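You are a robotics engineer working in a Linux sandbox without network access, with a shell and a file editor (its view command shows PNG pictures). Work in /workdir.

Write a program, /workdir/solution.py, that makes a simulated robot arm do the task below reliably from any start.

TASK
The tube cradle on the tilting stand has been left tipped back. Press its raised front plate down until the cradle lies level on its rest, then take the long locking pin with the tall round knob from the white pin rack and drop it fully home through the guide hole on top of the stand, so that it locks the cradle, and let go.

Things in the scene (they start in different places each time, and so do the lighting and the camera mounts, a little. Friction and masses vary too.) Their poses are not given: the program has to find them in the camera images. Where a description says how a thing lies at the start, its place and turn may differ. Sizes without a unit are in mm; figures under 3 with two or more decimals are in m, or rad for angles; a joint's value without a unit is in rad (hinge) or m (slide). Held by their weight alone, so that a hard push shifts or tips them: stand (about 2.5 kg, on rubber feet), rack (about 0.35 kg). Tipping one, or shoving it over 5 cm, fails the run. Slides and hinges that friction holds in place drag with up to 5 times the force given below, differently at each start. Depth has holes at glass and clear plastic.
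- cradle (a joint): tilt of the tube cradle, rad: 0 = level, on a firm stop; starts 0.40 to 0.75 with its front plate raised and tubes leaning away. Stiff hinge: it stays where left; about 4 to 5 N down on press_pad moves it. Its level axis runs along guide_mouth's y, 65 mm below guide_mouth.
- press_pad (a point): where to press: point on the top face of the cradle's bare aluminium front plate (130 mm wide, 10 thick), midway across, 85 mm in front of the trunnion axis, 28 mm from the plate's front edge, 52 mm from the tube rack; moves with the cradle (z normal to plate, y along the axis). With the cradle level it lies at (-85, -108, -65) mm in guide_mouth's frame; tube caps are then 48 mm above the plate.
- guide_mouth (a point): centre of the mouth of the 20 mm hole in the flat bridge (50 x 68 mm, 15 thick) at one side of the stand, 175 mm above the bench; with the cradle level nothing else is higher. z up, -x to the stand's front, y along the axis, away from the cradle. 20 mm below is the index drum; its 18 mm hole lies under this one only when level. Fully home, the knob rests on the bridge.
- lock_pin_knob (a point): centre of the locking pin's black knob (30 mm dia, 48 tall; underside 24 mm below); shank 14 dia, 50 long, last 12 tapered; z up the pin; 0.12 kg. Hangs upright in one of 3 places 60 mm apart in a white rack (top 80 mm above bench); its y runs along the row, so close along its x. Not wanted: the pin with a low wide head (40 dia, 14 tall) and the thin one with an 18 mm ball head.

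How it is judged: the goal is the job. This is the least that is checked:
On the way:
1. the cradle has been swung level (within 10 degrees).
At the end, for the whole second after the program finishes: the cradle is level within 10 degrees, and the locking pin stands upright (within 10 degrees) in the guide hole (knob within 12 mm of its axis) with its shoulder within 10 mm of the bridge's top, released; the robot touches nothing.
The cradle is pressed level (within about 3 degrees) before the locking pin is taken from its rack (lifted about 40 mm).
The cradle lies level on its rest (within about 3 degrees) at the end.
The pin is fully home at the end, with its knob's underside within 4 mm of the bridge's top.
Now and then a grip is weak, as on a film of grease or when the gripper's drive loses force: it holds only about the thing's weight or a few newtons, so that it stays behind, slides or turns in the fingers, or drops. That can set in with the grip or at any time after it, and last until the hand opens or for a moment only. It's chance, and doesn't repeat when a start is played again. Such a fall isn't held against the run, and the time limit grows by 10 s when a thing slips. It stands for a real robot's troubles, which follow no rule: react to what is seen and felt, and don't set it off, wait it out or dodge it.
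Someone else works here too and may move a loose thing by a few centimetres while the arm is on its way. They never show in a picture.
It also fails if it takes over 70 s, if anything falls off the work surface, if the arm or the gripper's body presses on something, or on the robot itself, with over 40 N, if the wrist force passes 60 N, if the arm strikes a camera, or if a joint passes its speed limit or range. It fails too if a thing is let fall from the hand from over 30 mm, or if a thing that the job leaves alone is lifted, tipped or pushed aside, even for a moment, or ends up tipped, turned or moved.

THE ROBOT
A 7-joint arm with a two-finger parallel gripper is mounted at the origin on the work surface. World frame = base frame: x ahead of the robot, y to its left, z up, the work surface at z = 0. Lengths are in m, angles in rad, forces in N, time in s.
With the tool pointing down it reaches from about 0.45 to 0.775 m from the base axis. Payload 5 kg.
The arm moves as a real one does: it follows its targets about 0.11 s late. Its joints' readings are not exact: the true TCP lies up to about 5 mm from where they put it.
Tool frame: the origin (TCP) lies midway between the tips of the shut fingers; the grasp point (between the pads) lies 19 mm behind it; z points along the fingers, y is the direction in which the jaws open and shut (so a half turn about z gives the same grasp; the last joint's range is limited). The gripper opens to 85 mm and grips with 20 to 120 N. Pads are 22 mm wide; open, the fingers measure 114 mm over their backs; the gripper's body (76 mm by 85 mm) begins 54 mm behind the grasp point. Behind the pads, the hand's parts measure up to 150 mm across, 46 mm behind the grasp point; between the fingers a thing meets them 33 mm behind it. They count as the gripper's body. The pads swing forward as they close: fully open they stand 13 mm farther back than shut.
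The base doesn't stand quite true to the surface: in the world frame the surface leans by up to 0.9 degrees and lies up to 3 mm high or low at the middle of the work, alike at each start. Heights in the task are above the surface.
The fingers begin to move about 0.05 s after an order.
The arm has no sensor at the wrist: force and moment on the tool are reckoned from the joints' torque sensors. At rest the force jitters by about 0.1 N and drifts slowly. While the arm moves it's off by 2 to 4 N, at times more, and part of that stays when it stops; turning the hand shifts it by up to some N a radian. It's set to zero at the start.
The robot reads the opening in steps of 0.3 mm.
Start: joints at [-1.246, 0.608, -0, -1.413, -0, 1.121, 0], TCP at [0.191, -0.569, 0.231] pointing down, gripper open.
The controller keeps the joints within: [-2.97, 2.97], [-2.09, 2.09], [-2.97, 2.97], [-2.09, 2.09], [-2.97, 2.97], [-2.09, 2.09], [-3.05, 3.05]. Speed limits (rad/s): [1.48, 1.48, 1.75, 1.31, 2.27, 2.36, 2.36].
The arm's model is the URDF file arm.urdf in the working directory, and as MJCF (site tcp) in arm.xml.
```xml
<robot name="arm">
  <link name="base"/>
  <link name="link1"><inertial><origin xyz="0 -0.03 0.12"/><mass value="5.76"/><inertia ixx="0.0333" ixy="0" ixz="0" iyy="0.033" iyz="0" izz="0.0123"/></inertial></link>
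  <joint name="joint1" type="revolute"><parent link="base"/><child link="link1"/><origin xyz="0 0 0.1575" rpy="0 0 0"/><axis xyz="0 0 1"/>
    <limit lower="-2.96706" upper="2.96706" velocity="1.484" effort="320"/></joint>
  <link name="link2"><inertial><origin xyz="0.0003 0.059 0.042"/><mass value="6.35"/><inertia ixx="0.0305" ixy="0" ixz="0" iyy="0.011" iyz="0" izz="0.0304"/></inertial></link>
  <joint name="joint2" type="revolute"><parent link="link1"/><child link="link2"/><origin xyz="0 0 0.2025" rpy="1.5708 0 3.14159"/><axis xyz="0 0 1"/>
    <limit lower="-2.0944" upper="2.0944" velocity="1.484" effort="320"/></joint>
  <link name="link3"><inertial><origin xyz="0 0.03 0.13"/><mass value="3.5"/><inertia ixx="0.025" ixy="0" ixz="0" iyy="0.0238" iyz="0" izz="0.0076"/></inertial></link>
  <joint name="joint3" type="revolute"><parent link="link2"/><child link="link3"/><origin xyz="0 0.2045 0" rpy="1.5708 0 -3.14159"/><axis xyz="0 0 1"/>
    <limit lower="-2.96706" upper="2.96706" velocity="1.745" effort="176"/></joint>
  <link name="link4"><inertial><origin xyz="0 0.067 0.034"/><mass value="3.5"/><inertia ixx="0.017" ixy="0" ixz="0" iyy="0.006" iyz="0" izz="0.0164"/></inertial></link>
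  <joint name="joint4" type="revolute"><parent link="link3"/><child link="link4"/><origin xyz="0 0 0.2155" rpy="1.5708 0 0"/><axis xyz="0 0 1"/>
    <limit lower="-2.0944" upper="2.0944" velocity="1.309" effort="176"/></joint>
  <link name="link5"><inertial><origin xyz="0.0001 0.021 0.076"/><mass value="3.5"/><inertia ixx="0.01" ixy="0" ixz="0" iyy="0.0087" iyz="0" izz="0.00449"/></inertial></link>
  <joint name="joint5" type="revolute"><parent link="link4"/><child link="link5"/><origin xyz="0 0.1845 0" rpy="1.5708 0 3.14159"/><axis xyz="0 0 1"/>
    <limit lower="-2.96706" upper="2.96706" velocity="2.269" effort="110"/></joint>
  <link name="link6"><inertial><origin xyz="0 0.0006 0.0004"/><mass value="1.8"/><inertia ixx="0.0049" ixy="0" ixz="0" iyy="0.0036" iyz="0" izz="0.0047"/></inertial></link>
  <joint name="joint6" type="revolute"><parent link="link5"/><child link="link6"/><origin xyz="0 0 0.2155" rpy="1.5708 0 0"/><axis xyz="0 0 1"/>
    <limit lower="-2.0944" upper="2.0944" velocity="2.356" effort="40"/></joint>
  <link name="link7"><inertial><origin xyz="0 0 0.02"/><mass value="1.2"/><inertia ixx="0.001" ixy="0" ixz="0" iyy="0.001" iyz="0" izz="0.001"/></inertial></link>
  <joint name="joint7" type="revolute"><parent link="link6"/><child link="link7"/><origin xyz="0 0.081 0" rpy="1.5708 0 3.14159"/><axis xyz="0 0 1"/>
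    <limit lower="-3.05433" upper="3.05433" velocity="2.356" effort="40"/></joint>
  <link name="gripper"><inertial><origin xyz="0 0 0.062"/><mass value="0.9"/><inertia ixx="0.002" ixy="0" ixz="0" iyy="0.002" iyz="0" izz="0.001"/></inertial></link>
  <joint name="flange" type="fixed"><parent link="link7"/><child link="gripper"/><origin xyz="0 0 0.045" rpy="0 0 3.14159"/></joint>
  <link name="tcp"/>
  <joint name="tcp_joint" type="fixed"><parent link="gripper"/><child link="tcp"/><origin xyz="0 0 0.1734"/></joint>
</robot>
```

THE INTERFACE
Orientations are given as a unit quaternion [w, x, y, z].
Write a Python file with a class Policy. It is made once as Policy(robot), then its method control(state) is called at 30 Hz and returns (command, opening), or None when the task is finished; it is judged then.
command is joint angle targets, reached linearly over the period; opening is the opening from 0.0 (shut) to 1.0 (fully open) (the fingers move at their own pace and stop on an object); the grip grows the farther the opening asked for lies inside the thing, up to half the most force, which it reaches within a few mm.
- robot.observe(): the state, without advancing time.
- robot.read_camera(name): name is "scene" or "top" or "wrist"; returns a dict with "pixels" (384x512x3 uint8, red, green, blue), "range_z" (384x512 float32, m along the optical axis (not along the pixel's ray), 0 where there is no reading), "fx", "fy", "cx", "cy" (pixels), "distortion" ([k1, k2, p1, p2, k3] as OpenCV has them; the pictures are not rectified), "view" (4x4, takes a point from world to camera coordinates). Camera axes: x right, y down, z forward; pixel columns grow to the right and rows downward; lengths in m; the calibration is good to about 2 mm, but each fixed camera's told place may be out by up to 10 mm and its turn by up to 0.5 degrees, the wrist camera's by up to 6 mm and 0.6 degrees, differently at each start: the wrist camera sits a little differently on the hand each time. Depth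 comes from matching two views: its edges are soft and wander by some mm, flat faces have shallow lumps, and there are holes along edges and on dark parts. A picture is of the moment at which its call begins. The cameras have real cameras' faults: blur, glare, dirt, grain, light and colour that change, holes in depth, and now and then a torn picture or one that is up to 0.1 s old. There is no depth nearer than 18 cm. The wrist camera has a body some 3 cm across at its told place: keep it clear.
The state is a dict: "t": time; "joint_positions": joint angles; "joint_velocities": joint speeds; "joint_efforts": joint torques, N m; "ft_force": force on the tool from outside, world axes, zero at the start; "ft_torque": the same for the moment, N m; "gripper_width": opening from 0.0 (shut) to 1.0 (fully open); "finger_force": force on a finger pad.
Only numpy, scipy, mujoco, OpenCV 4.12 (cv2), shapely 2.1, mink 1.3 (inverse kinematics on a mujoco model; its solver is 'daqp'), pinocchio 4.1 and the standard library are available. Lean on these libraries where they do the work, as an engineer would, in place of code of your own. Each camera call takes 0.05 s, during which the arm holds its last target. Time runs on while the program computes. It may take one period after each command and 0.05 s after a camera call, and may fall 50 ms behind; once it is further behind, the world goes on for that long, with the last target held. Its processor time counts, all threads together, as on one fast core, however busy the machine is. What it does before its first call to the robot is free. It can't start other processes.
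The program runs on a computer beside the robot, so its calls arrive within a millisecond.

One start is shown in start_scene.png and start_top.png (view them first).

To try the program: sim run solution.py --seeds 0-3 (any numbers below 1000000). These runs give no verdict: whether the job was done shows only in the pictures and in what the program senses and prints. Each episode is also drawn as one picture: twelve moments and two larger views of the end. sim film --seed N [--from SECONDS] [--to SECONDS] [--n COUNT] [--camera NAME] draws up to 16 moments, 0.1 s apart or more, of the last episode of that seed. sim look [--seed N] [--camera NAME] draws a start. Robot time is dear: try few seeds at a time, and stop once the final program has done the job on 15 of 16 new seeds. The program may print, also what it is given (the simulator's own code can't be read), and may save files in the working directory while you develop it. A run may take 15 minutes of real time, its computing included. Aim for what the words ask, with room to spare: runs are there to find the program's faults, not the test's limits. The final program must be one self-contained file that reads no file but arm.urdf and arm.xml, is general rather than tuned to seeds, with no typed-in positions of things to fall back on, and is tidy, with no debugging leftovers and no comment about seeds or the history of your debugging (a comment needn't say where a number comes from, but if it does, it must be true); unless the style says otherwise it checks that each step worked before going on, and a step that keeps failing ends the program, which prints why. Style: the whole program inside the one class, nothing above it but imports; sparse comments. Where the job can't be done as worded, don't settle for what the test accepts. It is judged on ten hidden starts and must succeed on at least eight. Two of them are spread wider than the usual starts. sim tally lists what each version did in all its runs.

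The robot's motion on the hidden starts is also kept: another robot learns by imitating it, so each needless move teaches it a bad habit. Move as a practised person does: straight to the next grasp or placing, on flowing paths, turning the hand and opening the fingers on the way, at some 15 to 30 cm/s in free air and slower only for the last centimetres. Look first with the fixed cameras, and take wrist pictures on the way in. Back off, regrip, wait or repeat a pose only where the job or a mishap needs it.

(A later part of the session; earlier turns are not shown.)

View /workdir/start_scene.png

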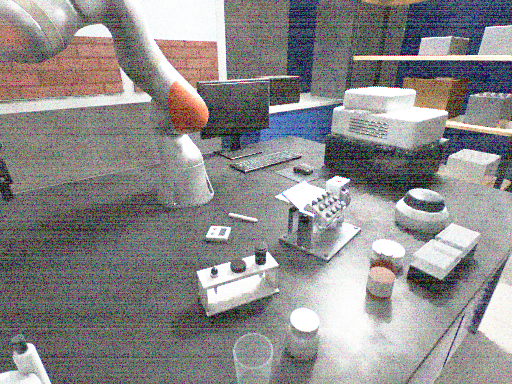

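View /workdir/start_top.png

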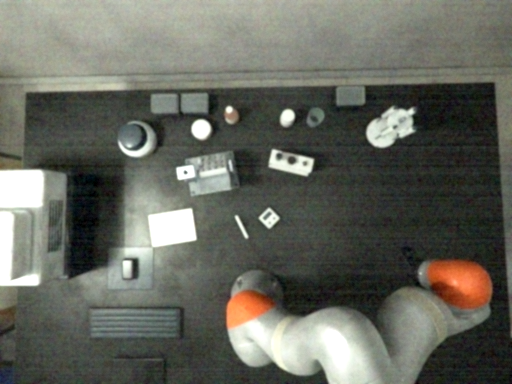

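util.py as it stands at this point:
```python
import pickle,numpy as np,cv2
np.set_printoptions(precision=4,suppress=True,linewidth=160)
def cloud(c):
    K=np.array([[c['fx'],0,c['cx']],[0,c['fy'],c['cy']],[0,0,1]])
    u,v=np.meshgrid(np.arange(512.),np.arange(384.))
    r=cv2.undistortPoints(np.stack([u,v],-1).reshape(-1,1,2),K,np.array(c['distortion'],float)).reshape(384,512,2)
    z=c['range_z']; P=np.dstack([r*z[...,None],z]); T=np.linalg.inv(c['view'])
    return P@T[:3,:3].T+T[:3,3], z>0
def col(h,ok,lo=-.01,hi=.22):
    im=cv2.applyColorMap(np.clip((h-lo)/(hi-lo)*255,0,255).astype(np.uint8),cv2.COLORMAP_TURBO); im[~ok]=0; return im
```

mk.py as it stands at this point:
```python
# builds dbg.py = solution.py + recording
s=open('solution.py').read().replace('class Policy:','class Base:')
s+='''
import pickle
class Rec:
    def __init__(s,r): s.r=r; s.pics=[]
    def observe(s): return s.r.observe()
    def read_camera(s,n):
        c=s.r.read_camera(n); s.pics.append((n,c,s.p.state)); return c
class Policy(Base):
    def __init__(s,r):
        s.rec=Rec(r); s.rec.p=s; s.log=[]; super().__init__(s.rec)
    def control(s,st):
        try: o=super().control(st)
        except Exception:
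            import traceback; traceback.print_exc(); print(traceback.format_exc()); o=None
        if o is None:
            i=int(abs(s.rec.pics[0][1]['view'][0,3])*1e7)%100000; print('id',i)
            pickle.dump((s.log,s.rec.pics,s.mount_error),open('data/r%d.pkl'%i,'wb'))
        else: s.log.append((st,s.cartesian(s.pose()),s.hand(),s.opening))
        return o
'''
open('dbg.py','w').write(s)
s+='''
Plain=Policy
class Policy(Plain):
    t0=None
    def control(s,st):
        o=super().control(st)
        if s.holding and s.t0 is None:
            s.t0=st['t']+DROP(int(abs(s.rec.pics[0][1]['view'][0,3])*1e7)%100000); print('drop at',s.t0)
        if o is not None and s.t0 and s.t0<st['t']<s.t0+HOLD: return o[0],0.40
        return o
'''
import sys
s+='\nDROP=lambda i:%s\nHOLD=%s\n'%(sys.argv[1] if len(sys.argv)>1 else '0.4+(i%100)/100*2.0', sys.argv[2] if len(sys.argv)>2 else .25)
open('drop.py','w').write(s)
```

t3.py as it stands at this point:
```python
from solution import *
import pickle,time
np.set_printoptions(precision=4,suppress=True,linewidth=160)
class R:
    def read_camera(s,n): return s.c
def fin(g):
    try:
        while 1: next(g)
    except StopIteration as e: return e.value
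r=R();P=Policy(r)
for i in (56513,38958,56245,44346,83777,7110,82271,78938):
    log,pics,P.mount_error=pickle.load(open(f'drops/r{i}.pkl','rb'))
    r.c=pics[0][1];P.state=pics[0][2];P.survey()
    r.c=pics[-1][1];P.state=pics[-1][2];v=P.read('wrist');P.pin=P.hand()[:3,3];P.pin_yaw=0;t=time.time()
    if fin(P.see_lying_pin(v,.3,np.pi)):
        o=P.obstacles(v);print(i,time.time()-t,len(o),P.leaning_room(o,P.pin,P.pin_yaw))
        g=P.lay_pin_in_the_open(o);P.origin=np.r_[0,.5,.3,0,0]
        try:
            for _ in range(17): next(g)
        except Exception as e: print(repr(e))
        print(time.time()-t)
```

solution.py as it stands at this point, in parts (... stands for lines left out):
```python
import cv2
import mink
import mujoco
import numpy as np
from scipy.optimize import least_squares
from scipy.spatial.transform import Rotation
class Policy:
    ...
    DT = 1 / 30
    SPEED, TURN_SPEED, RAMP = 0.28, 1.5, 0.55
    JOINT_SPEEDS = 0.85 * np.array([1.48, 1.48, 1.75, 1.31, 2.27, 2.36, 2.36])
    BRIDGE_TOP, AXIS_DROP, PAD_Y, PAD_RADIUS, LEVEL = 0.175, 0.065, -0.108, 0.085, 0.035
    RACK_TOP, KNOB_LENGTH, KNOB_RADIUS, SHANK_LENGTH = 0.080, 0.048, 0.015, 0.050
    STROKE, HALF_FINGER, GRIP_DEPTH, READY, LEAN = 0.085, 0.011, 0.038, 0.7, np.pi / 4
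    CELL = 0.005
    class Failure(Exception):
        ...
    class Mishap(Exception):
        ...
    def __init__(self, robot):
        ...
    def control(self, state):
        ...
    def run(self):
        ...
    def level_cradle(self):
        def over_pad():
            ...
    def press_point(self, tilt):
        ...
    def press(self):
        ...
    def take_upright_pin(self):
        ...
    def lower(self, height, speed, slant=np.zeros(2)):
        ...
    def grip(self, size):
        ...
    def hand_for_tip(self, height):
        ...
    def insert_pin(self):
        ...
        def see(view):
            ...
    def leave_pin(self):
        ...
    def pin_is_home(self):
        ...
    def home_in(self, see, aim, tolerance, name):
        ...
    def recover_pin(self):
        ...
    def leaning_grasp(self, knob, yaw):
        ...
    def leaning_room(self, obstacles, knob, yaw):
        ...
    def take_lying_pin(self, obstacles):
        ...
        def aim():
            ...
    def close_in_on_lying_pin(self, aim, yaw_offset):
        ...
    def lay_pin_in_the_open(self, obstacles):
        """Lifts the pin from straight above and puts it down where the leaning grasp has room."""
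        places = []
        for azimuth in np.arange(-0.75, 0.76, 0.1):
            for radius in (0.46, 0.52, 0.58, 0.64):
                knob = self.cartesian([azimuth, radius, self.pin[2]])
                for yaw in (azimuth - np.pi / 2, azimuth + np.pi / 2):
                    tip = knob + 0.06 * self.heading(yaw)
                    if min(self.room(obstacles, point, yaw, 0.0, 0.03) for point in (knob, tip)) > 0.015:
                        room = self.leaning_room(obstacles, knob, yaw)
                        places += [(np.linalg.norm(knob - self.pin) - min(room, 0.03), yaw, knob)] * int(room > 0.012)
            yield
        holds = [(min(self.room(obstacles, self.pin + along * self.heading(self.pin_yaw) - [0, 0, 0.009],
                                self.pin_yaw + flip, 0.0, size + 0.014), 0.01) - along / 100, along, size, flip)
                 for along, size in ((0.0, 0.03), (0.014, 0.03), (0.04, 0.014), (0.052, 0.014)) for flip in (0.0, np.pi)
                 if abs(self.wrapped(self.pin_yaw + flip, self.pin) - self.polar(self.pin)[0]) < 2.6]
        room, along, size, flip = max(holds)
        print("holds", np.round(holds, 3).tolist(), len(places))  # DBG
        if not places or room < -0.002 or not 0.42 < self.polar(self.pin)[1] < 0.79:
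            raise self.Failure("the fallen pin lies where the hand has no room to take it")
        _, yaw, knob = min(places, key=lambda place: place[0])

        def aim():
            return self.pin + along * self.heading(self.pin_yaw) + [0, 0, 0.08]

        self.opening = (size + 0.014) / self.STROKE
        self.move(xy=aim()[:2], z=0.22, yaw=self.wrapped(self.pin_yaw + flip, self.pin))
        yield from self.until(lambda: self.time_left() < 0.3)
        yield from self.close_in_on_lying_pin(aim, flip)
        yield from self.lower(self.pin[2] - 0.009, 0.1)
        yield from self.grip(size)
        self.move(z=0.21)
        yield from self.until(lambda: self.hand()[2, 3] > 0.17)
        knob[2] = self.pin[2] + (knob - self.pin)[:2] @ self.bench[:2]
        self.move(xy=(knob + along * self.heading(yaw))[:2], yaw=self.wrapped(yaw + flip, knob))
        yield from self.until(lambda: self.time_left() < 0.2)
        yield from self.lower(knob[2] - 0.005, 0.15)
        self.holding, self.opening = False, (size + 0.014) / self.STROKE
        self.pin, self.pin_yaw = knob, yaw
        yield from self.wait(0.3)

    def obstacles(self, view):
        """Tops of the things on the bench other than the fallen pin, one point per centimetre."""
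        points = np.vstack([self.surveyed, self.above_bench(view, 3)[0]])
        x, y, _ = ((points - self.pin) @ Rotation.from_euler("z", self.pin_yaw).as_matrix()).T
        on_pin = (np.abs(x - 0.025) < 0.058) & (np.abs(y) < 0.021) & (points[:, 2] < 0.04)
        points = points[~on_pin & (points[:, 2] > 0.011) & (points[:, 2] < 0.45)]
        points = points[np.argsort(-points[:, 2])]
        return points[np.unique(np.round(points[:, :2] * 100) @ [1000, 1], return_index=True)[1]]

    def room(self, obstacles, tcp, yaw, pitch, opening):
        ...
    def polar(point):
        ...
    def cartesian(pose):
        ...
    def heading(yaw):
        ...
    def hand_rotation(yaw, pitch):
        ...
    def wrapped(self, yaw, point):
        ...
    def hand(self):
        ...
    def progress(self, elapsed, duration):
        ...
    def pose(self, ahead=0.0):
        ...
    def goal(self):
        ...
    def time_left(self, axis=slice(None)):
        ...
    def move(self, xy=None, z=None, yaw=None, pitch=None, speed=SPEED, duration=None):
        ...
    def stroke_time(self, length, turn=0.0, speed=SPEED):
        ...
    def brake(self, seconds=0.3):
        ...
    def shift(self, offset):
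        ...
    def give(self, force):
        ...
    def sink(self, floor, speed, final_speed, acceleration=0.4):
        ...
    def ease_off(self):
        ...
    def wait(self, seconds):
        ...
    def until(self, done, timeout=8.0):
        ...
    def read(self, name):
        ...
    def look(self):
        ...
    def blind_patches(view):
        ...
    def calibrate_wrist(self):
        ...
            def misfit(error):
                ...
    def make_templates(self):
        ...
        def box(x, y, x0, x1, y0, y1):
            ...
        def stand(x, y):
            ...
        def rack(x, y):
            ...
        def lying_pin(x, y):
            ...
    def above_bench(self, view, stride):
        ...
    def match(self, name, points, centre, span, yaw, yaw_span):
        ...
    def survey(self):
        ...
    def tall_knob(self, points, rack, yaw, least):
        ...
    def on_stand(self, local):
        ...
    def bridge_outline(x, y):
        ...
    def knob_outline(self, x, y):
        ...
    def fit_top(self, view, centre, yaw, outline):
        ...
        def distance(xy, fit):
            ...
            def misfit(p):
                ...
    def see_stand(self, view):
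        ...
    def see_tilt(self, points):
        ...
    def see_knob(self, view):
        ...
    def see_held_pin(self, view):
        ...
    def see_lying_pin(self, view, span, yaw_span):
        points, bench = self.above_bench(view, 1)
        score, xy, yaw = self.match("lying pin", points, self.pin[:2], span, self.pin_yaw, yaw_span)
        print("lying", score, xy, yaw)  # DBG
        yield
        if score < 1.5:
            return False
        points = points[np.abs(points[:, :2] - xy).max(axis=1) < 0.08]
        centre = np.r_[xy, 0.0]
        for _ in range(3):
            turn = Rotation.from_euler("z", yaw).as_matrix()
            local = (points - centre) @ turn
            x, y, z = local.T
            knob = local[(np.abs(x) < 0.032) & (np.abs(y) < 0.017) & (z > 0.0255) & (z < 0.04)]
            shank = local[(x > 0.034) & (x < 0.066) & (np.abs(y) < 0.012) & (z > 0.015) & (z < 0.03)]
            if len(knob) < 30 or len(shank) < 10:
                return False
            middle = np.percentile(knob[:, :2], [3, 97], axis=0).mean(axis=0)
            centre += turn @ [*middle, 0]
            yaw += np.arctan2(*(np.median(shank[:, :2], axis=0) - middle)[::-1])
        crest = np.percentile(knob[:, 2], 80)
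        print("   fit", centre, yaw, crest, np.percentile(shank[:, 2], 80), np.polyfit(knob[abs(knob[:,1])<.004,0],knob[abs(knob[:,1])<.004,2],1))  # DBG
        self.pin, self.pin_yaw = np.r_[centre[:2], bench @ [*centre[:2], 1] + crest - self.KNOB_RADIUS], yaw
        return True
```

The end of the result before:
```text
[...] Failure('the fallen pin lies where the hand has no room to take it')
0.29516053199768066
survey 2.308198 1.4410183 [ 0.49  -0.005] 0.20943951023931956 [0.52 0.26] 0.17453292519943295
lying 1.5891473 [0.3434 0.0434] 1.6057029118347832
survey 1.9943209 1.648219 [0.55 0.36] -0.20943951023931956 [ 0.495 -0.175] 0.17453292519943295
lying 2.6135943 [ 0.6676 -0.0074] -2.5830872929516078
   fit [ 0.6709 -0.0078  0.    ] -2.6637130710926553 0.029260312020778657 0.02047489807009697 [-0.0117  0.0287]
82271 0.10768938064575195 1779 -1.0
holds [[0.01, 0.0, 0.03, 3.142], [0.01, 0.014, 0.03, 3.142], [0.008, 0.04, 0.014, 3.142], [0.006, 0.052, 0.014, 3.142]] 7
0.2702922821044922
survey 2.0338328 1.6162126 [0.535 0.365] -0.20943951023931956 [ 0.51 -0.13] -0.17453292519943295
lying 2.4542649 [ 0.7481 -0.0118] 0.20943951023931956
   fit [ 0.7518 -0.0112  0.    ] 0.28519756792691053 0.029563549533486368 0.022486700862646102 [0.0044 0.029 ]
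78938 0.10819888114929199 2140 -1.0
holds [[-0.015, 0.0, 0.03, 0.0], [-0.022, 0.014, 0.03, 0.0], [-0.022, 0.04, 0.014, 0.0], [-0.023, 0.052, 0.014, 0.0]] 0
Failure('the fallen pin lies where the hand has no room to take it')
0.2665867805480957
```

```bash
cd /workdir; cat > t4.py <<'E'
exec(open('t3.py').read().split('for i in (')[0])
from util import col
Rr=[]
for i in (38958,56245,44346,83777,82271,78938):
    log,pics,P.mount_error=pickle.load(open(f'drops/r{i}.pkl','rb'))
    r.c=pics[0][1];P.state=pics[0][2];P.survey()
    r.c=pics[-1][1];P.state=pics[-1][2];v=P.read('wrist');P.pin=P.hand()[:3,3];P.pin_yaw=0
    fin(P.see_lying_pin(v,.3,np.pi));o=P.obstacles(v)
    im=np.zeros((560,1000,3),np.uint8);c=col(o[:,2:3],np.ones((len(o),1),bool),0,.2)[:,0]
    px=lambda p:(int(500-p[1]*1000),int((.88-p[0])*1000))
    for p,k in zip(o,c): cv2.circle(im,px(p),3,k.tolist(),-1)
    cv2.line(im,px(P.pin-.024*P.heading(P.pin_yaw)),px(P.pin+.074*P.heading(P.pin_yaw)),(255,255,255),3);cv2.circle(im,px(P.pin),15,(255,255,255))
    Rr.append(im)
cv2.imwrite('o1.png',np.vstack([np.hstack(Rr[k:k+2]) for k in (0,2,4)]))
E
python t4.py >/dev/null
```

View /workdir/o1.png

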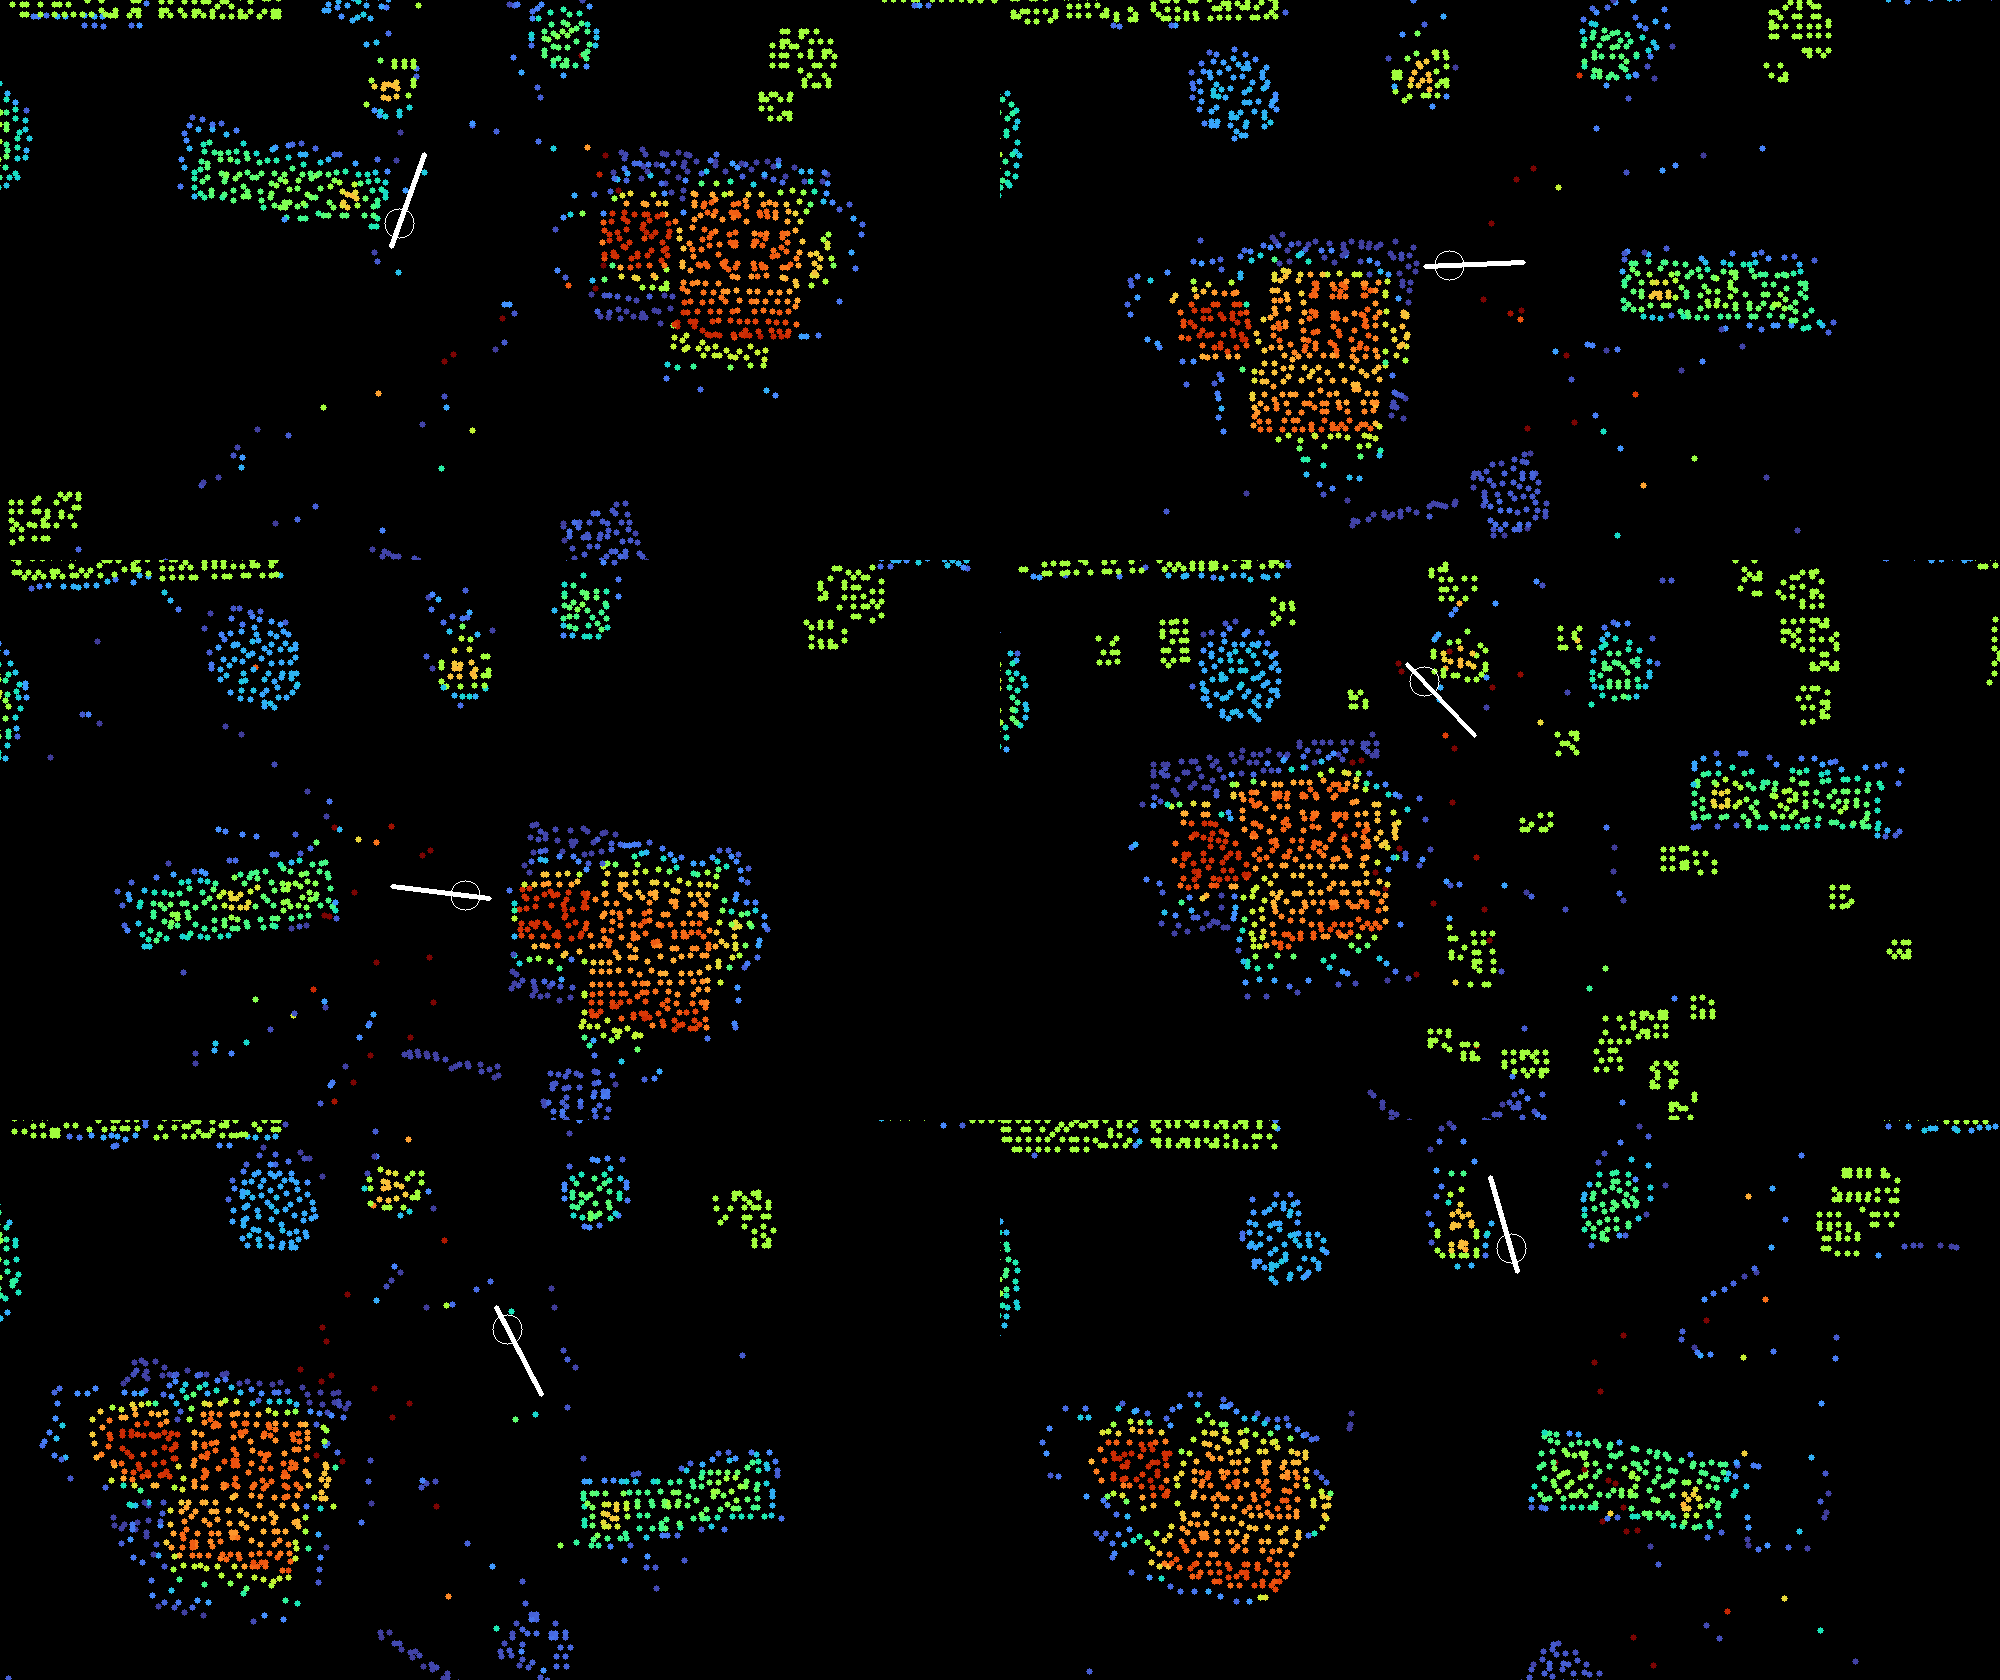

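```bash
cd /workdir; cat > ed.py <<'E'
s=open('solution.py').read()
a=s.index("        points = np.vstack([self.surveyed, self.above_bench"); b=s.index("        x, y, _ = ((points - self.pin)")
s=s[:a]+'''        def cells(points):
            return np.round(points[:, :2] * 100) @ [1000, 1]

        fringe = cv2.dilate(self.blind_patches(view), np.ones((7, 7)))
        points = self.above_bench({"points": np.where(fringe[..., None], np.nan, view["points"])}, 2)[0]
        points = np.vstack([points, self.surveyed[~np.isin(cells(self.surveyed), cells(points))]])
'''+s[b:]
s=s.replace("np.unique(np.round(points[:, :2] * 100) @ [1000, 1], return_index","np.unique(cells(points), return_index")
s=s.replace("if score < 1.5:","if score < 1.7:")
open('solution.py','w').write(s)
E
python ed.py; python t3.py | grep -v -E "survey|fit|lying"; python t4.py >/dev/null
```

View /workdir/o1.png

```text
38958 0.10159826278686523 1659 -1.0
holds [[-0.019, 0.0, 0.03, 0.0], [-0.021, 0.014, 0.03, 0.0], [-0.011, 0.04, 0.014, 0.0], [-0.001, 0.052, 0.014, 0.0]] 48
0.32160234451293945
56245 0.11699080467224121 1934 -0.03947911323600755
holds [[0.01, 0.0, 0.03, 0.0], [-0.007, 0.0, 0.03, 3.142], [0.01, 0.014, 0.03, 0.0], [0.0, 0.014, 0.03, 3.142], [0.01, 0.04, 0.014, 0.0], [0.01, 0.04, 0.014, 3.142], [0.009, 0.052, 0.014, 0.0], [0.009, 0.052, 0.014, 3.142]] 14
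0.30162668228149414
44346 0.11339950561523438 1798 -0.04518714174025288
holds [[0.008, 0.0, 0.03, 0.0], [-0.018, 0.0, 0.03, 3.142], [0.01, 0.014, 0.03, 0.0], [-0.017, 0.014, 0.03, 3.142], [0.01, 0.04, 0.014, 0.0], [0.005, 0.04, 0.014, 3.142], [0.009, 0.052, 0.014, 0.0], [0.009, 0.052, 0.014, 3.142]] 14
0.3047175407409668
83777 0.10534358024597168 2524 -1.0
holds [[-0.019, 0.0, 0.03, 0.0], [-0.019, 0.0, 0.03, 3.142], [-0.021, 0.014, 0.03, 0.0], [-0.021, 0.014, 0.03, 3.142], [-0.015, 0.04, 0.014, 0.0], [-0.015, 0.04, 0.014, 3.142], [-0.004, 0.052, 0.014, 0.0], [-0.004, 0.052, 0.014, 3.142]] 6
Failure('the fallen pin lies where the hand has no room to take it')
0.31201863288879395
82271 0.1248781681060791 1753 -1.0
holds [[0.006, 0.0, 0.03, 3.142], [0.007, 0.014, 0.03, 3.142], [0.01, 0.04, 0.014, 3.142], [0.009, 0.052, 0.014, 3.142]] 10
0.32069969177246094
78938 0.11489176750183105 2077 -1.0
holds [[-0.005, 0.0, 0.03, 0.0], [-0.018, 0.014, 0.03, 0.0], [-0.023, 0.04, 0.014, 0.0], [-0.021, 0.052, 0.014, 0.0]] 8
Failure('the fallen pin lies where the hand has no room to take it')
0.2936370372772217
```

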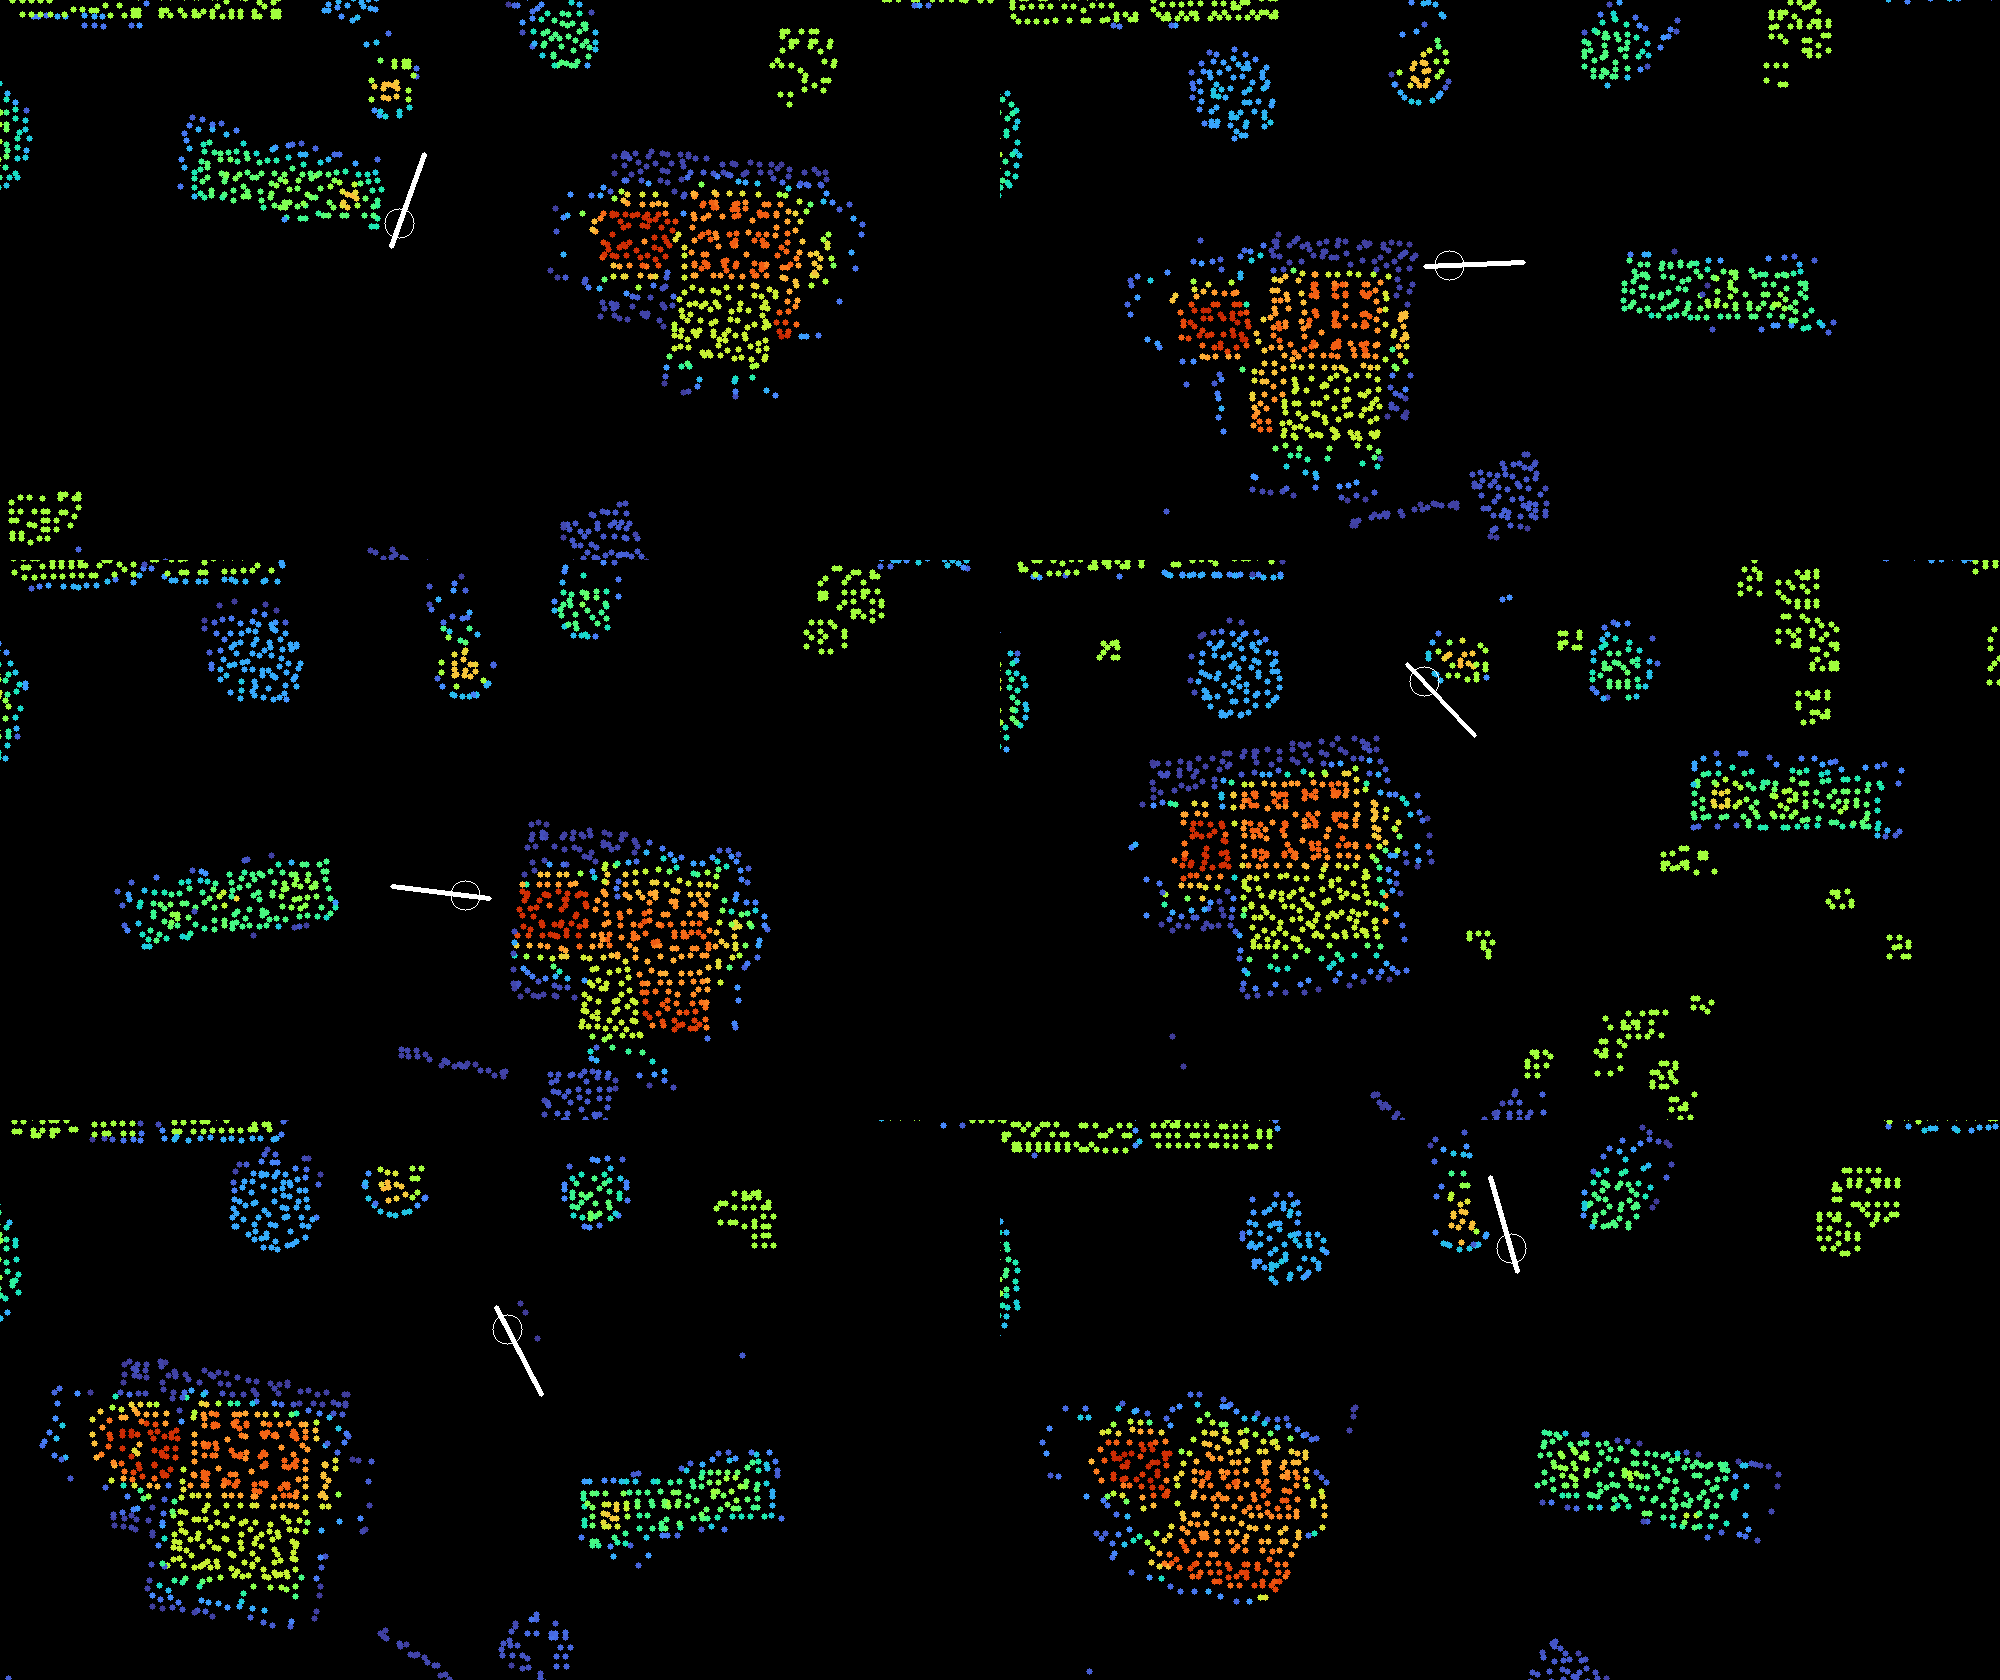

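```bash
cd /workdir; python - <<'E'
s=open('solution.py').read()
s=s.replace("""for along, size in ((0.0, 0.03), (0.014, 0.03), (0.04, 0.014), (0.052, 0.014)) for flip in (0.0, np.pi)
""","""for along, size in ((-0.014, 0.03), (0.0, 0.03), (0.014, 0.03), (0.04, 0.014), (0.056, 0.014))
                 for flip in (0.0, np.pi)
""").replace("0.01) - along / 100","0.01) - abs(along - 0.01) / 100").replace("room < -0.002","room < -0.004")
open('solution.py','w').write(s)
E
python mk.py; sim run drop.py --seeds 4,5,6,7,10 | grep -v -E "survey|mount|drawn|printed|stand [0-9]|press|tilt"
```

```text
seed 4: ran (21.37 s, 0.06 s of it while the program computed)
  peaks (forces smoothed over 0.04 s; joint_speed as a share of its limit): {'wrist_N': 20.38, 'joint_speed': 0.65}
    pin 9.06 True [ 0.6365 -0.2694  0.1806] 0.268 [0. 0. 0.]
    pin 9.51 True [ 0.6355 -0.2702  0.1802] 0.041 [0. 0. 0.]
    grip 28.474004683840747 58.68312209844589
    drop at 11.435
    held 147 0.0003 0.0055
    At 11.8 s the pin slipped out of the fingers.
    pin 12.56 True [ 0.6355 -0.2705  0.181 ] 0.024 [0.   0.   0.06]
    pin 12.91 True [ 0.6351 -0.2702  0.1803] 0.091 [0.   0.   0.06]
    grip 28.474004683840747 58.75028987182304
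    held 135 0.0005 0.0056
    held 109 -0.0011 0.0056
    guide hole 16.94 True [0.6763 0.2063 0.2623] 0.27 [0.   0.   0.06]
    held 123 0.0004 0.0057
    guide hole 17.32 True [0.6765 0.2076 0.2624] 0.049 [0.   0.   0.06]
    insert end 0.0021782329021077795 [ 0.10811447 -1.03875895 -0.4825172 ] 59.09355144482106 28.474004683840747
    end [-8.72196090e-04 -2.55980414e-04 -6.41341805e-05]
    id 56513
seed 5: ran (19.98 s, 0.1 s of it while the program computed)
  peaks (forces smoothed over 0.04 s; joint_speed as a share of its limit): {'wrist_N': 19.28, 'joint_speed': 0.65}
    pin 7.75 True [0.6811 0.1471 0.176 ] 0.267 [0. 0. 0.]
    pin 8.2 True [0.6795 0.1476 0.1762] 0.007 [0. 0. 0.]
    grip 28.474004683840747 58.6597629706921
    drop at 11.0267
    held 116 0.0007 0.0053
    At 11.4 s the pin slipped out of the fingers.
    end None
    end None
    end None
    lying 2.2787187 [0.58314519 0.03364785] -0.20943951023931956
       fit [0.57865557 0.03164045 0.        ] -0.14881486106526612 0.02999803200364113 0.021140672266483307 [-0.02414366  0.02969599]
    holds [[0.01, -0.014, 0.03, 0.0], [0.01, 0.0, 0.03, 0.0], [0.01, 0.014, 0.03, 0.0], [0.01, 0.04, 0.014, 0.0], [0.01, 0.056, 0.014, 0.0]] 46
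    lying 0.2495773 [0.52865557 0.08164045] -0.20943951023931956
    fallen pin 15.33 False [0.5925 0.0296 0.1013] 0.002 [0.   0.   0.06]
    lying 0.10672015 [0.52865557 0.08164045] -0.20943951023931956
    fallen pin 15.58 False [0.5925 0.0296 0.1013] 0.001 [0.   0.   0.06]
    lying -0.0009614527 [0.52865557 0.08164045] -0.20943951023931956
    fallen pin 15.83 False [0.5925 0.0296 0.1013] 0.001 [0.   0.   0.06]
    lying 0.0682956 [0.53365557 0.08164045] -0.20943951023931956
    fallen pin 16.08 False [0.5925 0.0296 0.1013] 0.0 [0.   0.   0.06]
    lying 0.08513743 [0.52865557 0.08164045] -0.20943951023931956
    fallen pin 16.33 False [0.5925 0.0296 0.1013] 0.0 [0.   0.   0.06]
    lying 0.23732084 [0.52865557 0.06664045] 0.06981317007977318
    fallen pin 16.58 False [0.5925 0.0296 0.1013] 0.001 [0.   0.   0.06]
    lying 0.07897091 [0.52865557 0.08164045] -0.20943951023931956
    fallen pin 16.83 False [0.5925 0.0296 0.1013] 0.0 [0.   0.   0.06]
    lying 0.086447 [ 0.52865557 -0.01835955] 0.20943951023931956
    fallen pin 17.08 False [0.5925 0.0296 0.1013] 0.0 [0.   0.   0.06]
    lying 0.18956998 [0.52865557 0.08164045] -0.20943951023931956
    fallen pin 17.33 False [0.5925 0.0296 0.1013] 0.0 [0.   0.   0.06]
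    lying 0.17763485 [0.52865557 0.08164045] -0.20943951023931956
    fallen pin 17.58 False [0.5925 0.0296 0.1013] 0.0 [0.   0.   0.06]
    lying 0.26476145 [0.52865557 0.08164045] -0.20943951023931956
    fallen pin 17.83 False [0.5925 0.0296 0.1013] 0.0 [0.   0.   0.06]
    lying 0.3070497 [0.52865557 0.07164045] -0.06981317007977318
    fallen pin 18.08 False [0.5925 0.0296 0.1013] 0.0 [0.   0.   0.06]
    lying 0.10403475 [0.52865557 0.08164045] -0.20943951023931956
    fallen pin 18.33 False [0.5925 0.0296 0.1013] 0.001 [0.   0.   0.06]
    lying 0.43588173 [0.52865557 0.08164045] -0.20943951023931956
    fallen pin 18.58 False [0.5925 0.0296 0.1013] 0.0 [0.   0.   0.06]
    Stopped: the wrist camera could not place the fallen pin
    id 38958
seed 6: ran (37.31 s, 0.09 s of it while the program computed)
  peaks (forces smoothed over 0.04 s; joint_speed as a share of its limit): {'wrist_N': 27.94, 'joint_speed': 0.66}
    pin 8.88 True [ 0.5932 -0.1576  0.1785] 0.27 [0. 0. 0.]
    pin 9.32 True [ 0.5928 -0.1583  0.1783] 0.025 [0. 0. 0.]
    grip 28.474004683840747 58.516579465940595
    drop at 11.8917
    held 166 0.0015 0.0047
    At 12.3 s the pin slipped out of the fingers.
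    lying 2.9718308 [0.61392198 0.0478153 ] -1.4660765716752369
       fit [0.61229992 0.05015067 0.        ] -1.4587992093975566 0.02964032664895058 0.02105681486427784 [-0.00330458  0.0291997 ]
    holds [[0.004, -0.014, 0.03, 0.0], [-0.016, -0.014, 0.03, 3.142], [0.01, 0.0, 0.03, 0.0], [-0.011, 0.0, 0.03, 3.142], [0.01, 0.014, 0.03, 0.0], [-0.001, 0.014, 0.03, 3.142], [0.01, 0.04, 0.014, 0.0], [0.01, 0.04, 0.014, 3.142], [0.01, 0.056, 0.014, 0.0], [0.01, 0.056, 0.014, 3.142]] 14
    lying 2.8028169 [0.61229992 0.04515067] -1.4660765716752369
       fit [0.6153218  0.04663884 0.        ] -1.4601832007198505 0.02944285236299038 0.021383754909038544 [-0.00472773  0.02927481]
    fallen pin 16.98 True [0.6169 0.0327 0.1013] 0.002 [0.   0.   0.06]
    lying 2.8914728 [0.6203218  0.04663884] -1.6057029118347832
       fit [0.61521245 0.04589589 0.        ] -1.460842095546351 0.029390992224216463 0.021314973756670953 [-0.00754377  0.02918786]
    fallen pin 17.39 True [0.6167 0.032  0.1013] 0.02 [0.   0.   0.06]
    grip 27.584192037470725 58.391542861936614
    lying 3.0 [ 0.4548347  -0.07374154] 1.4660765716752369
       fit [ 0.4523773  -0.07217475  0.        ] 1.3830347085183388 0.029567118361592294 0.021486411243677138 [0.00786628 0.02933567]
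    fallen pin 27.24 True [ 0.4436 -0.1184  0.0709] 0.001 [0.   0.   0.06]
    lying 2.9577465 [ 0.4523773  -0.07217475] 1.4660765716752369
       fit [ 0.45222675 -0.07156139  0.        ] 1.3819903397105424 0.02946961037814617 0.02145277224481106 [-0.00451931  0.02928788]
    fallen pin 27.66 True [ 0.4434 -0.1178  0.0708] 0.023 [0.   0.   0.06]
    grip 27.584192037470725 58.714839555323124
    guide hole 32.48 True [0.5589 0.2857 0.2912] 0.19 [0.0499 0.     0.0458]
    guide hole 32.89 True [0.5583 0.2863 0.291 ] 0.046 [0.0499 0.     0.0458]
    insert end 0.0020635127590384883 [-2.22116242 -0.49955117  0.62134671] 59.22006959992359 27.287587822014046
    end [-0.00266522  0.0046463  -0.00020042]
    id 56245
seed 7: ran (36.16 s, 0.09 s of it while the program computed)
  peaks (forces smoothed over 0.04 s; joint_speed as a share of its limit): {'wrist_N': 27.41, 'joint_speed': 0.63}
    pin 7.61 True [0.5395 0.2607 0.1748] 0.297 [0. 0. 0.]
    pin 8.03 True [0.5396 0.2618 0.1744] 0.028 [0. 0. 0.]
    grip 28.474004683840747 58.52868419140577
    drop at 10.6117
    held 124 0.0011 0.0065
    At 11.0 s the pin slipped out of the fingers.
    end None
    end None
    end None
    lying 3.0 [0.54527008 0.03399956] 1.4660765716752369
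       fit [0.5462561  0.03448267 0.        ] 1.4254405729049064 0.02947729267179966 0.021135768666863442 [-0.00922592  0.02921594]
    holds [[-0.006, -0.014, 0.03, 0.0], [-0.022, -0.014, 0.03, 3.142], [0.008, 0.0, 0.03, 0.0], [-0.023, 0.0, 0.03, 3.142], [0.01, 0.014, 0.03, 0.0], [-0.021, 0.014, 0.03, 3.142], [0.01, 0.04, 0.014, 0.0], [0.004, 0.04, 0.014, 3.142], [0.01, 0.056, 0.014, 0.0], [0.01, 0.056, 0.014, 3.142]] 14
    lying 2.8873239 [0.5512561  0.03448267] 1.4660765716752369
       fit [0.54795601 0.03521175 0.        ] 1.4225078759751235 0.02929539866745472 0.021250044927001 [-0.01255609  0.02913148]
    fallen pin 15.99 True [0.55   0.0491 0.1003] 0.001 [0.   0.   0.06]
    lying 2.830986 [0.54795601 0.03521175] 1.4660765716752369
       fit [0.54786309 0.03547284 0.        ] 1.4227948820841725 0.029389886185526848 0.02131190039217472 [-0.00873693  0.02918452]
    fallen pin 16.38 True [0.5499 0.0493 0.1004] 0.009 [0.   0.   0.06]
    grip 27.584192037470725 58.14403433119878
    lying 2.9859154 [0.43211145 0.15773299] -1.1868238913561442
       fit [0.42906751 0.16404325 0.        ] -1.2084667218631913 0.029069701209664345 0.02111506462097168 [0.00415562 0.02881577]
    fallen pin 26.09 True [0.4124 0.208  0.0692] 0.001 [0.   0.   0.06]
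    lying 2.9718308 [0.42906751 0.15904325] -1.1868238913561442
       fit [0.42928188 0.16408231 0.        ] -1.221666236487681 0.028799045830965042 0.020786089077591895 [0.00912604 0.02855848]
    fallen pin 26.54 True [0.4132 0.2083 0.0692] 0.028 [0.   0.   0.06]
    grip 27.584192037470725 58.748361356556416
    guide hole 31.36 True [ 0.5266 -0.0509  0.2929] 0.112 [0.0499 0.     0.0458]
    guide hole 31.74 True [ 0.5265 -0.0517  0.2926] 0.038 [0.0499 0.     0.0458]
    insert end 0.002079298130231 [ 0.571782   -1.35292094  0.21801186] 59.2176778614521 27.584192037470725
    end [-3.31060189e-04 -4.06312173e-03 -4.87934351e-05]
    id 44346
seed 10: ran (21.59 s, 0.09 s of it while the program computed)
  peaks (forces smoothed over 0.04 s; joint_speed as a share of its limit): {'wrist_N': 30.91, 'joint_speed': 0.66}
    pin 9.71 True [ 0.4878 -0.1139  0.1765] 0.205 [0. 0. 0.]
    pin 10.16 True [ 0.4867 -0.1146  0.1763] 0.023 [0. 0. 0.]
    grip 28.474004683840747 58.23163719847798
    drop at 13.245000000000001
    held 167 0.0002 0.0037
    At 13.6 s the pin slipped out of the fingers.
    lying 2.575712 [0.65194882 0.08254554] -2.443460952792061
       fit [0.65110638 0.08442878 0.        ] -2.4597430683894825 0.029520737007260323 0.02154380828142166 [-0.0174168   0.02903113]
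    holds [[0.01, -0.014, 0.03, 0.0], [0.01, -0.014, 0.03, 3.142], [0.01, 0.0, 0.03, 0.0], [0.01, 0.0, 0.03, 3.142], [0.01, 0.014, 0.03, 0.0], [0.01, 0.014, 0.03, 3.142], [0.01, 0.04, 0.014, 0.0], [0.01, 0.04, 0.014, 3.142], [0.01, 0.056, 0.014, 0.0], [0.01, 0.056, 0.014, 3.142]] 13
    lying -0.022489786 [0.60110638 0.08942878] -2.722713633111154
    fallen pin 16.94 False [0.6402 0.0756 0.1023] 0.002 [0.   0.   0.06]
    lying 0.0032099485 [0.65110638 0.03442878] -2.443460952792061
    fallen pin 17.19 False [0.6402 0.0756 0.1023] 0.001 [0.   0.   0.06]
    lying 0.06637275 [0.60110638 0.08942878] -2.8623399732707004
    fallen pin 17.44 False [0.6402 0.0756 0.1023] 0.0 [0.   0.   0.06]
    lying -0.058449507 [0.65110638 0.03442878] -2.303834612632515
    fallen pin 17.69 False [0.6402 0.0756 0.1023] 0.0 [0.   0.   0.06]
    lying 0.0049977303 [0.60110638 0.08942878] -2.722713633111154
    fallen pin 17.94 False [0.6402 0.0756 0.1023] 0.001 [0.   0.   0.06]
    lying 0.054082394 [0.64610638 0.03442878] -2.303834612632515
    fallen pin 18.19 False [0.6402 0.0756 0.1023] 0.0 [0.   0.   0.06]
    lying 0.41012472 [0.65110638 0.03442878] -2.303834612632515
    fallen pin 18.44 False [0.6402 0.0756 0.1023] 0.0 [0.   0.   0.06]
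    lying 0.12698776 [0.60110638 0.08942878] -2.722713633111154
    fallen pin 18.69 False [0.6402 0.0756 0.1023] 0.0 [0.   0.   0.06]
    lying 0.051612973 [0.60110638 0.09442878] -2.5830872929516078
    fallen pin 18.94 False [0.6402 0.0756 0.1023] 0.0 [0.   0.   0.06]
    lying 0.09495252 [0.65610638 0.03442878] -2.443460952792061
    fallen pin 19.19 False [0.6402 0.0756 0.1023] 0.001 [0.   0.   0.06]
    lying 0.030184329 [0.60110638 0.09442878] -2.5830872929516078
    fallen pin 19.44 False [0.6402 0.0756 0.1023] 0.0 [0.   0.   0.06]
    lying 0.073602915 [0.60110638 0.08942878] -2.722713633111154
    fallen pin 19.69 False [0.6402 0.0756 0.1023] 0.0 [0.   0.   0.06]
    lying -0.023207188 [0.60110638 0.08942878] -2.8623399732707004
    fallen pin 19.94 False [0.6402 0.0756 0.1023] 0.0 [0.   0.   0.06]
    lying 0.012211978 [0.60110638 0.09442878] -2.5830872929516078
    fallen pin 20.19 False [0.6402 0.0756 0.1023] 0.0 [0.   0.   0.06]
    Stopped: the wrist camera could not place the fallen pin
    id 82271
5 run
```

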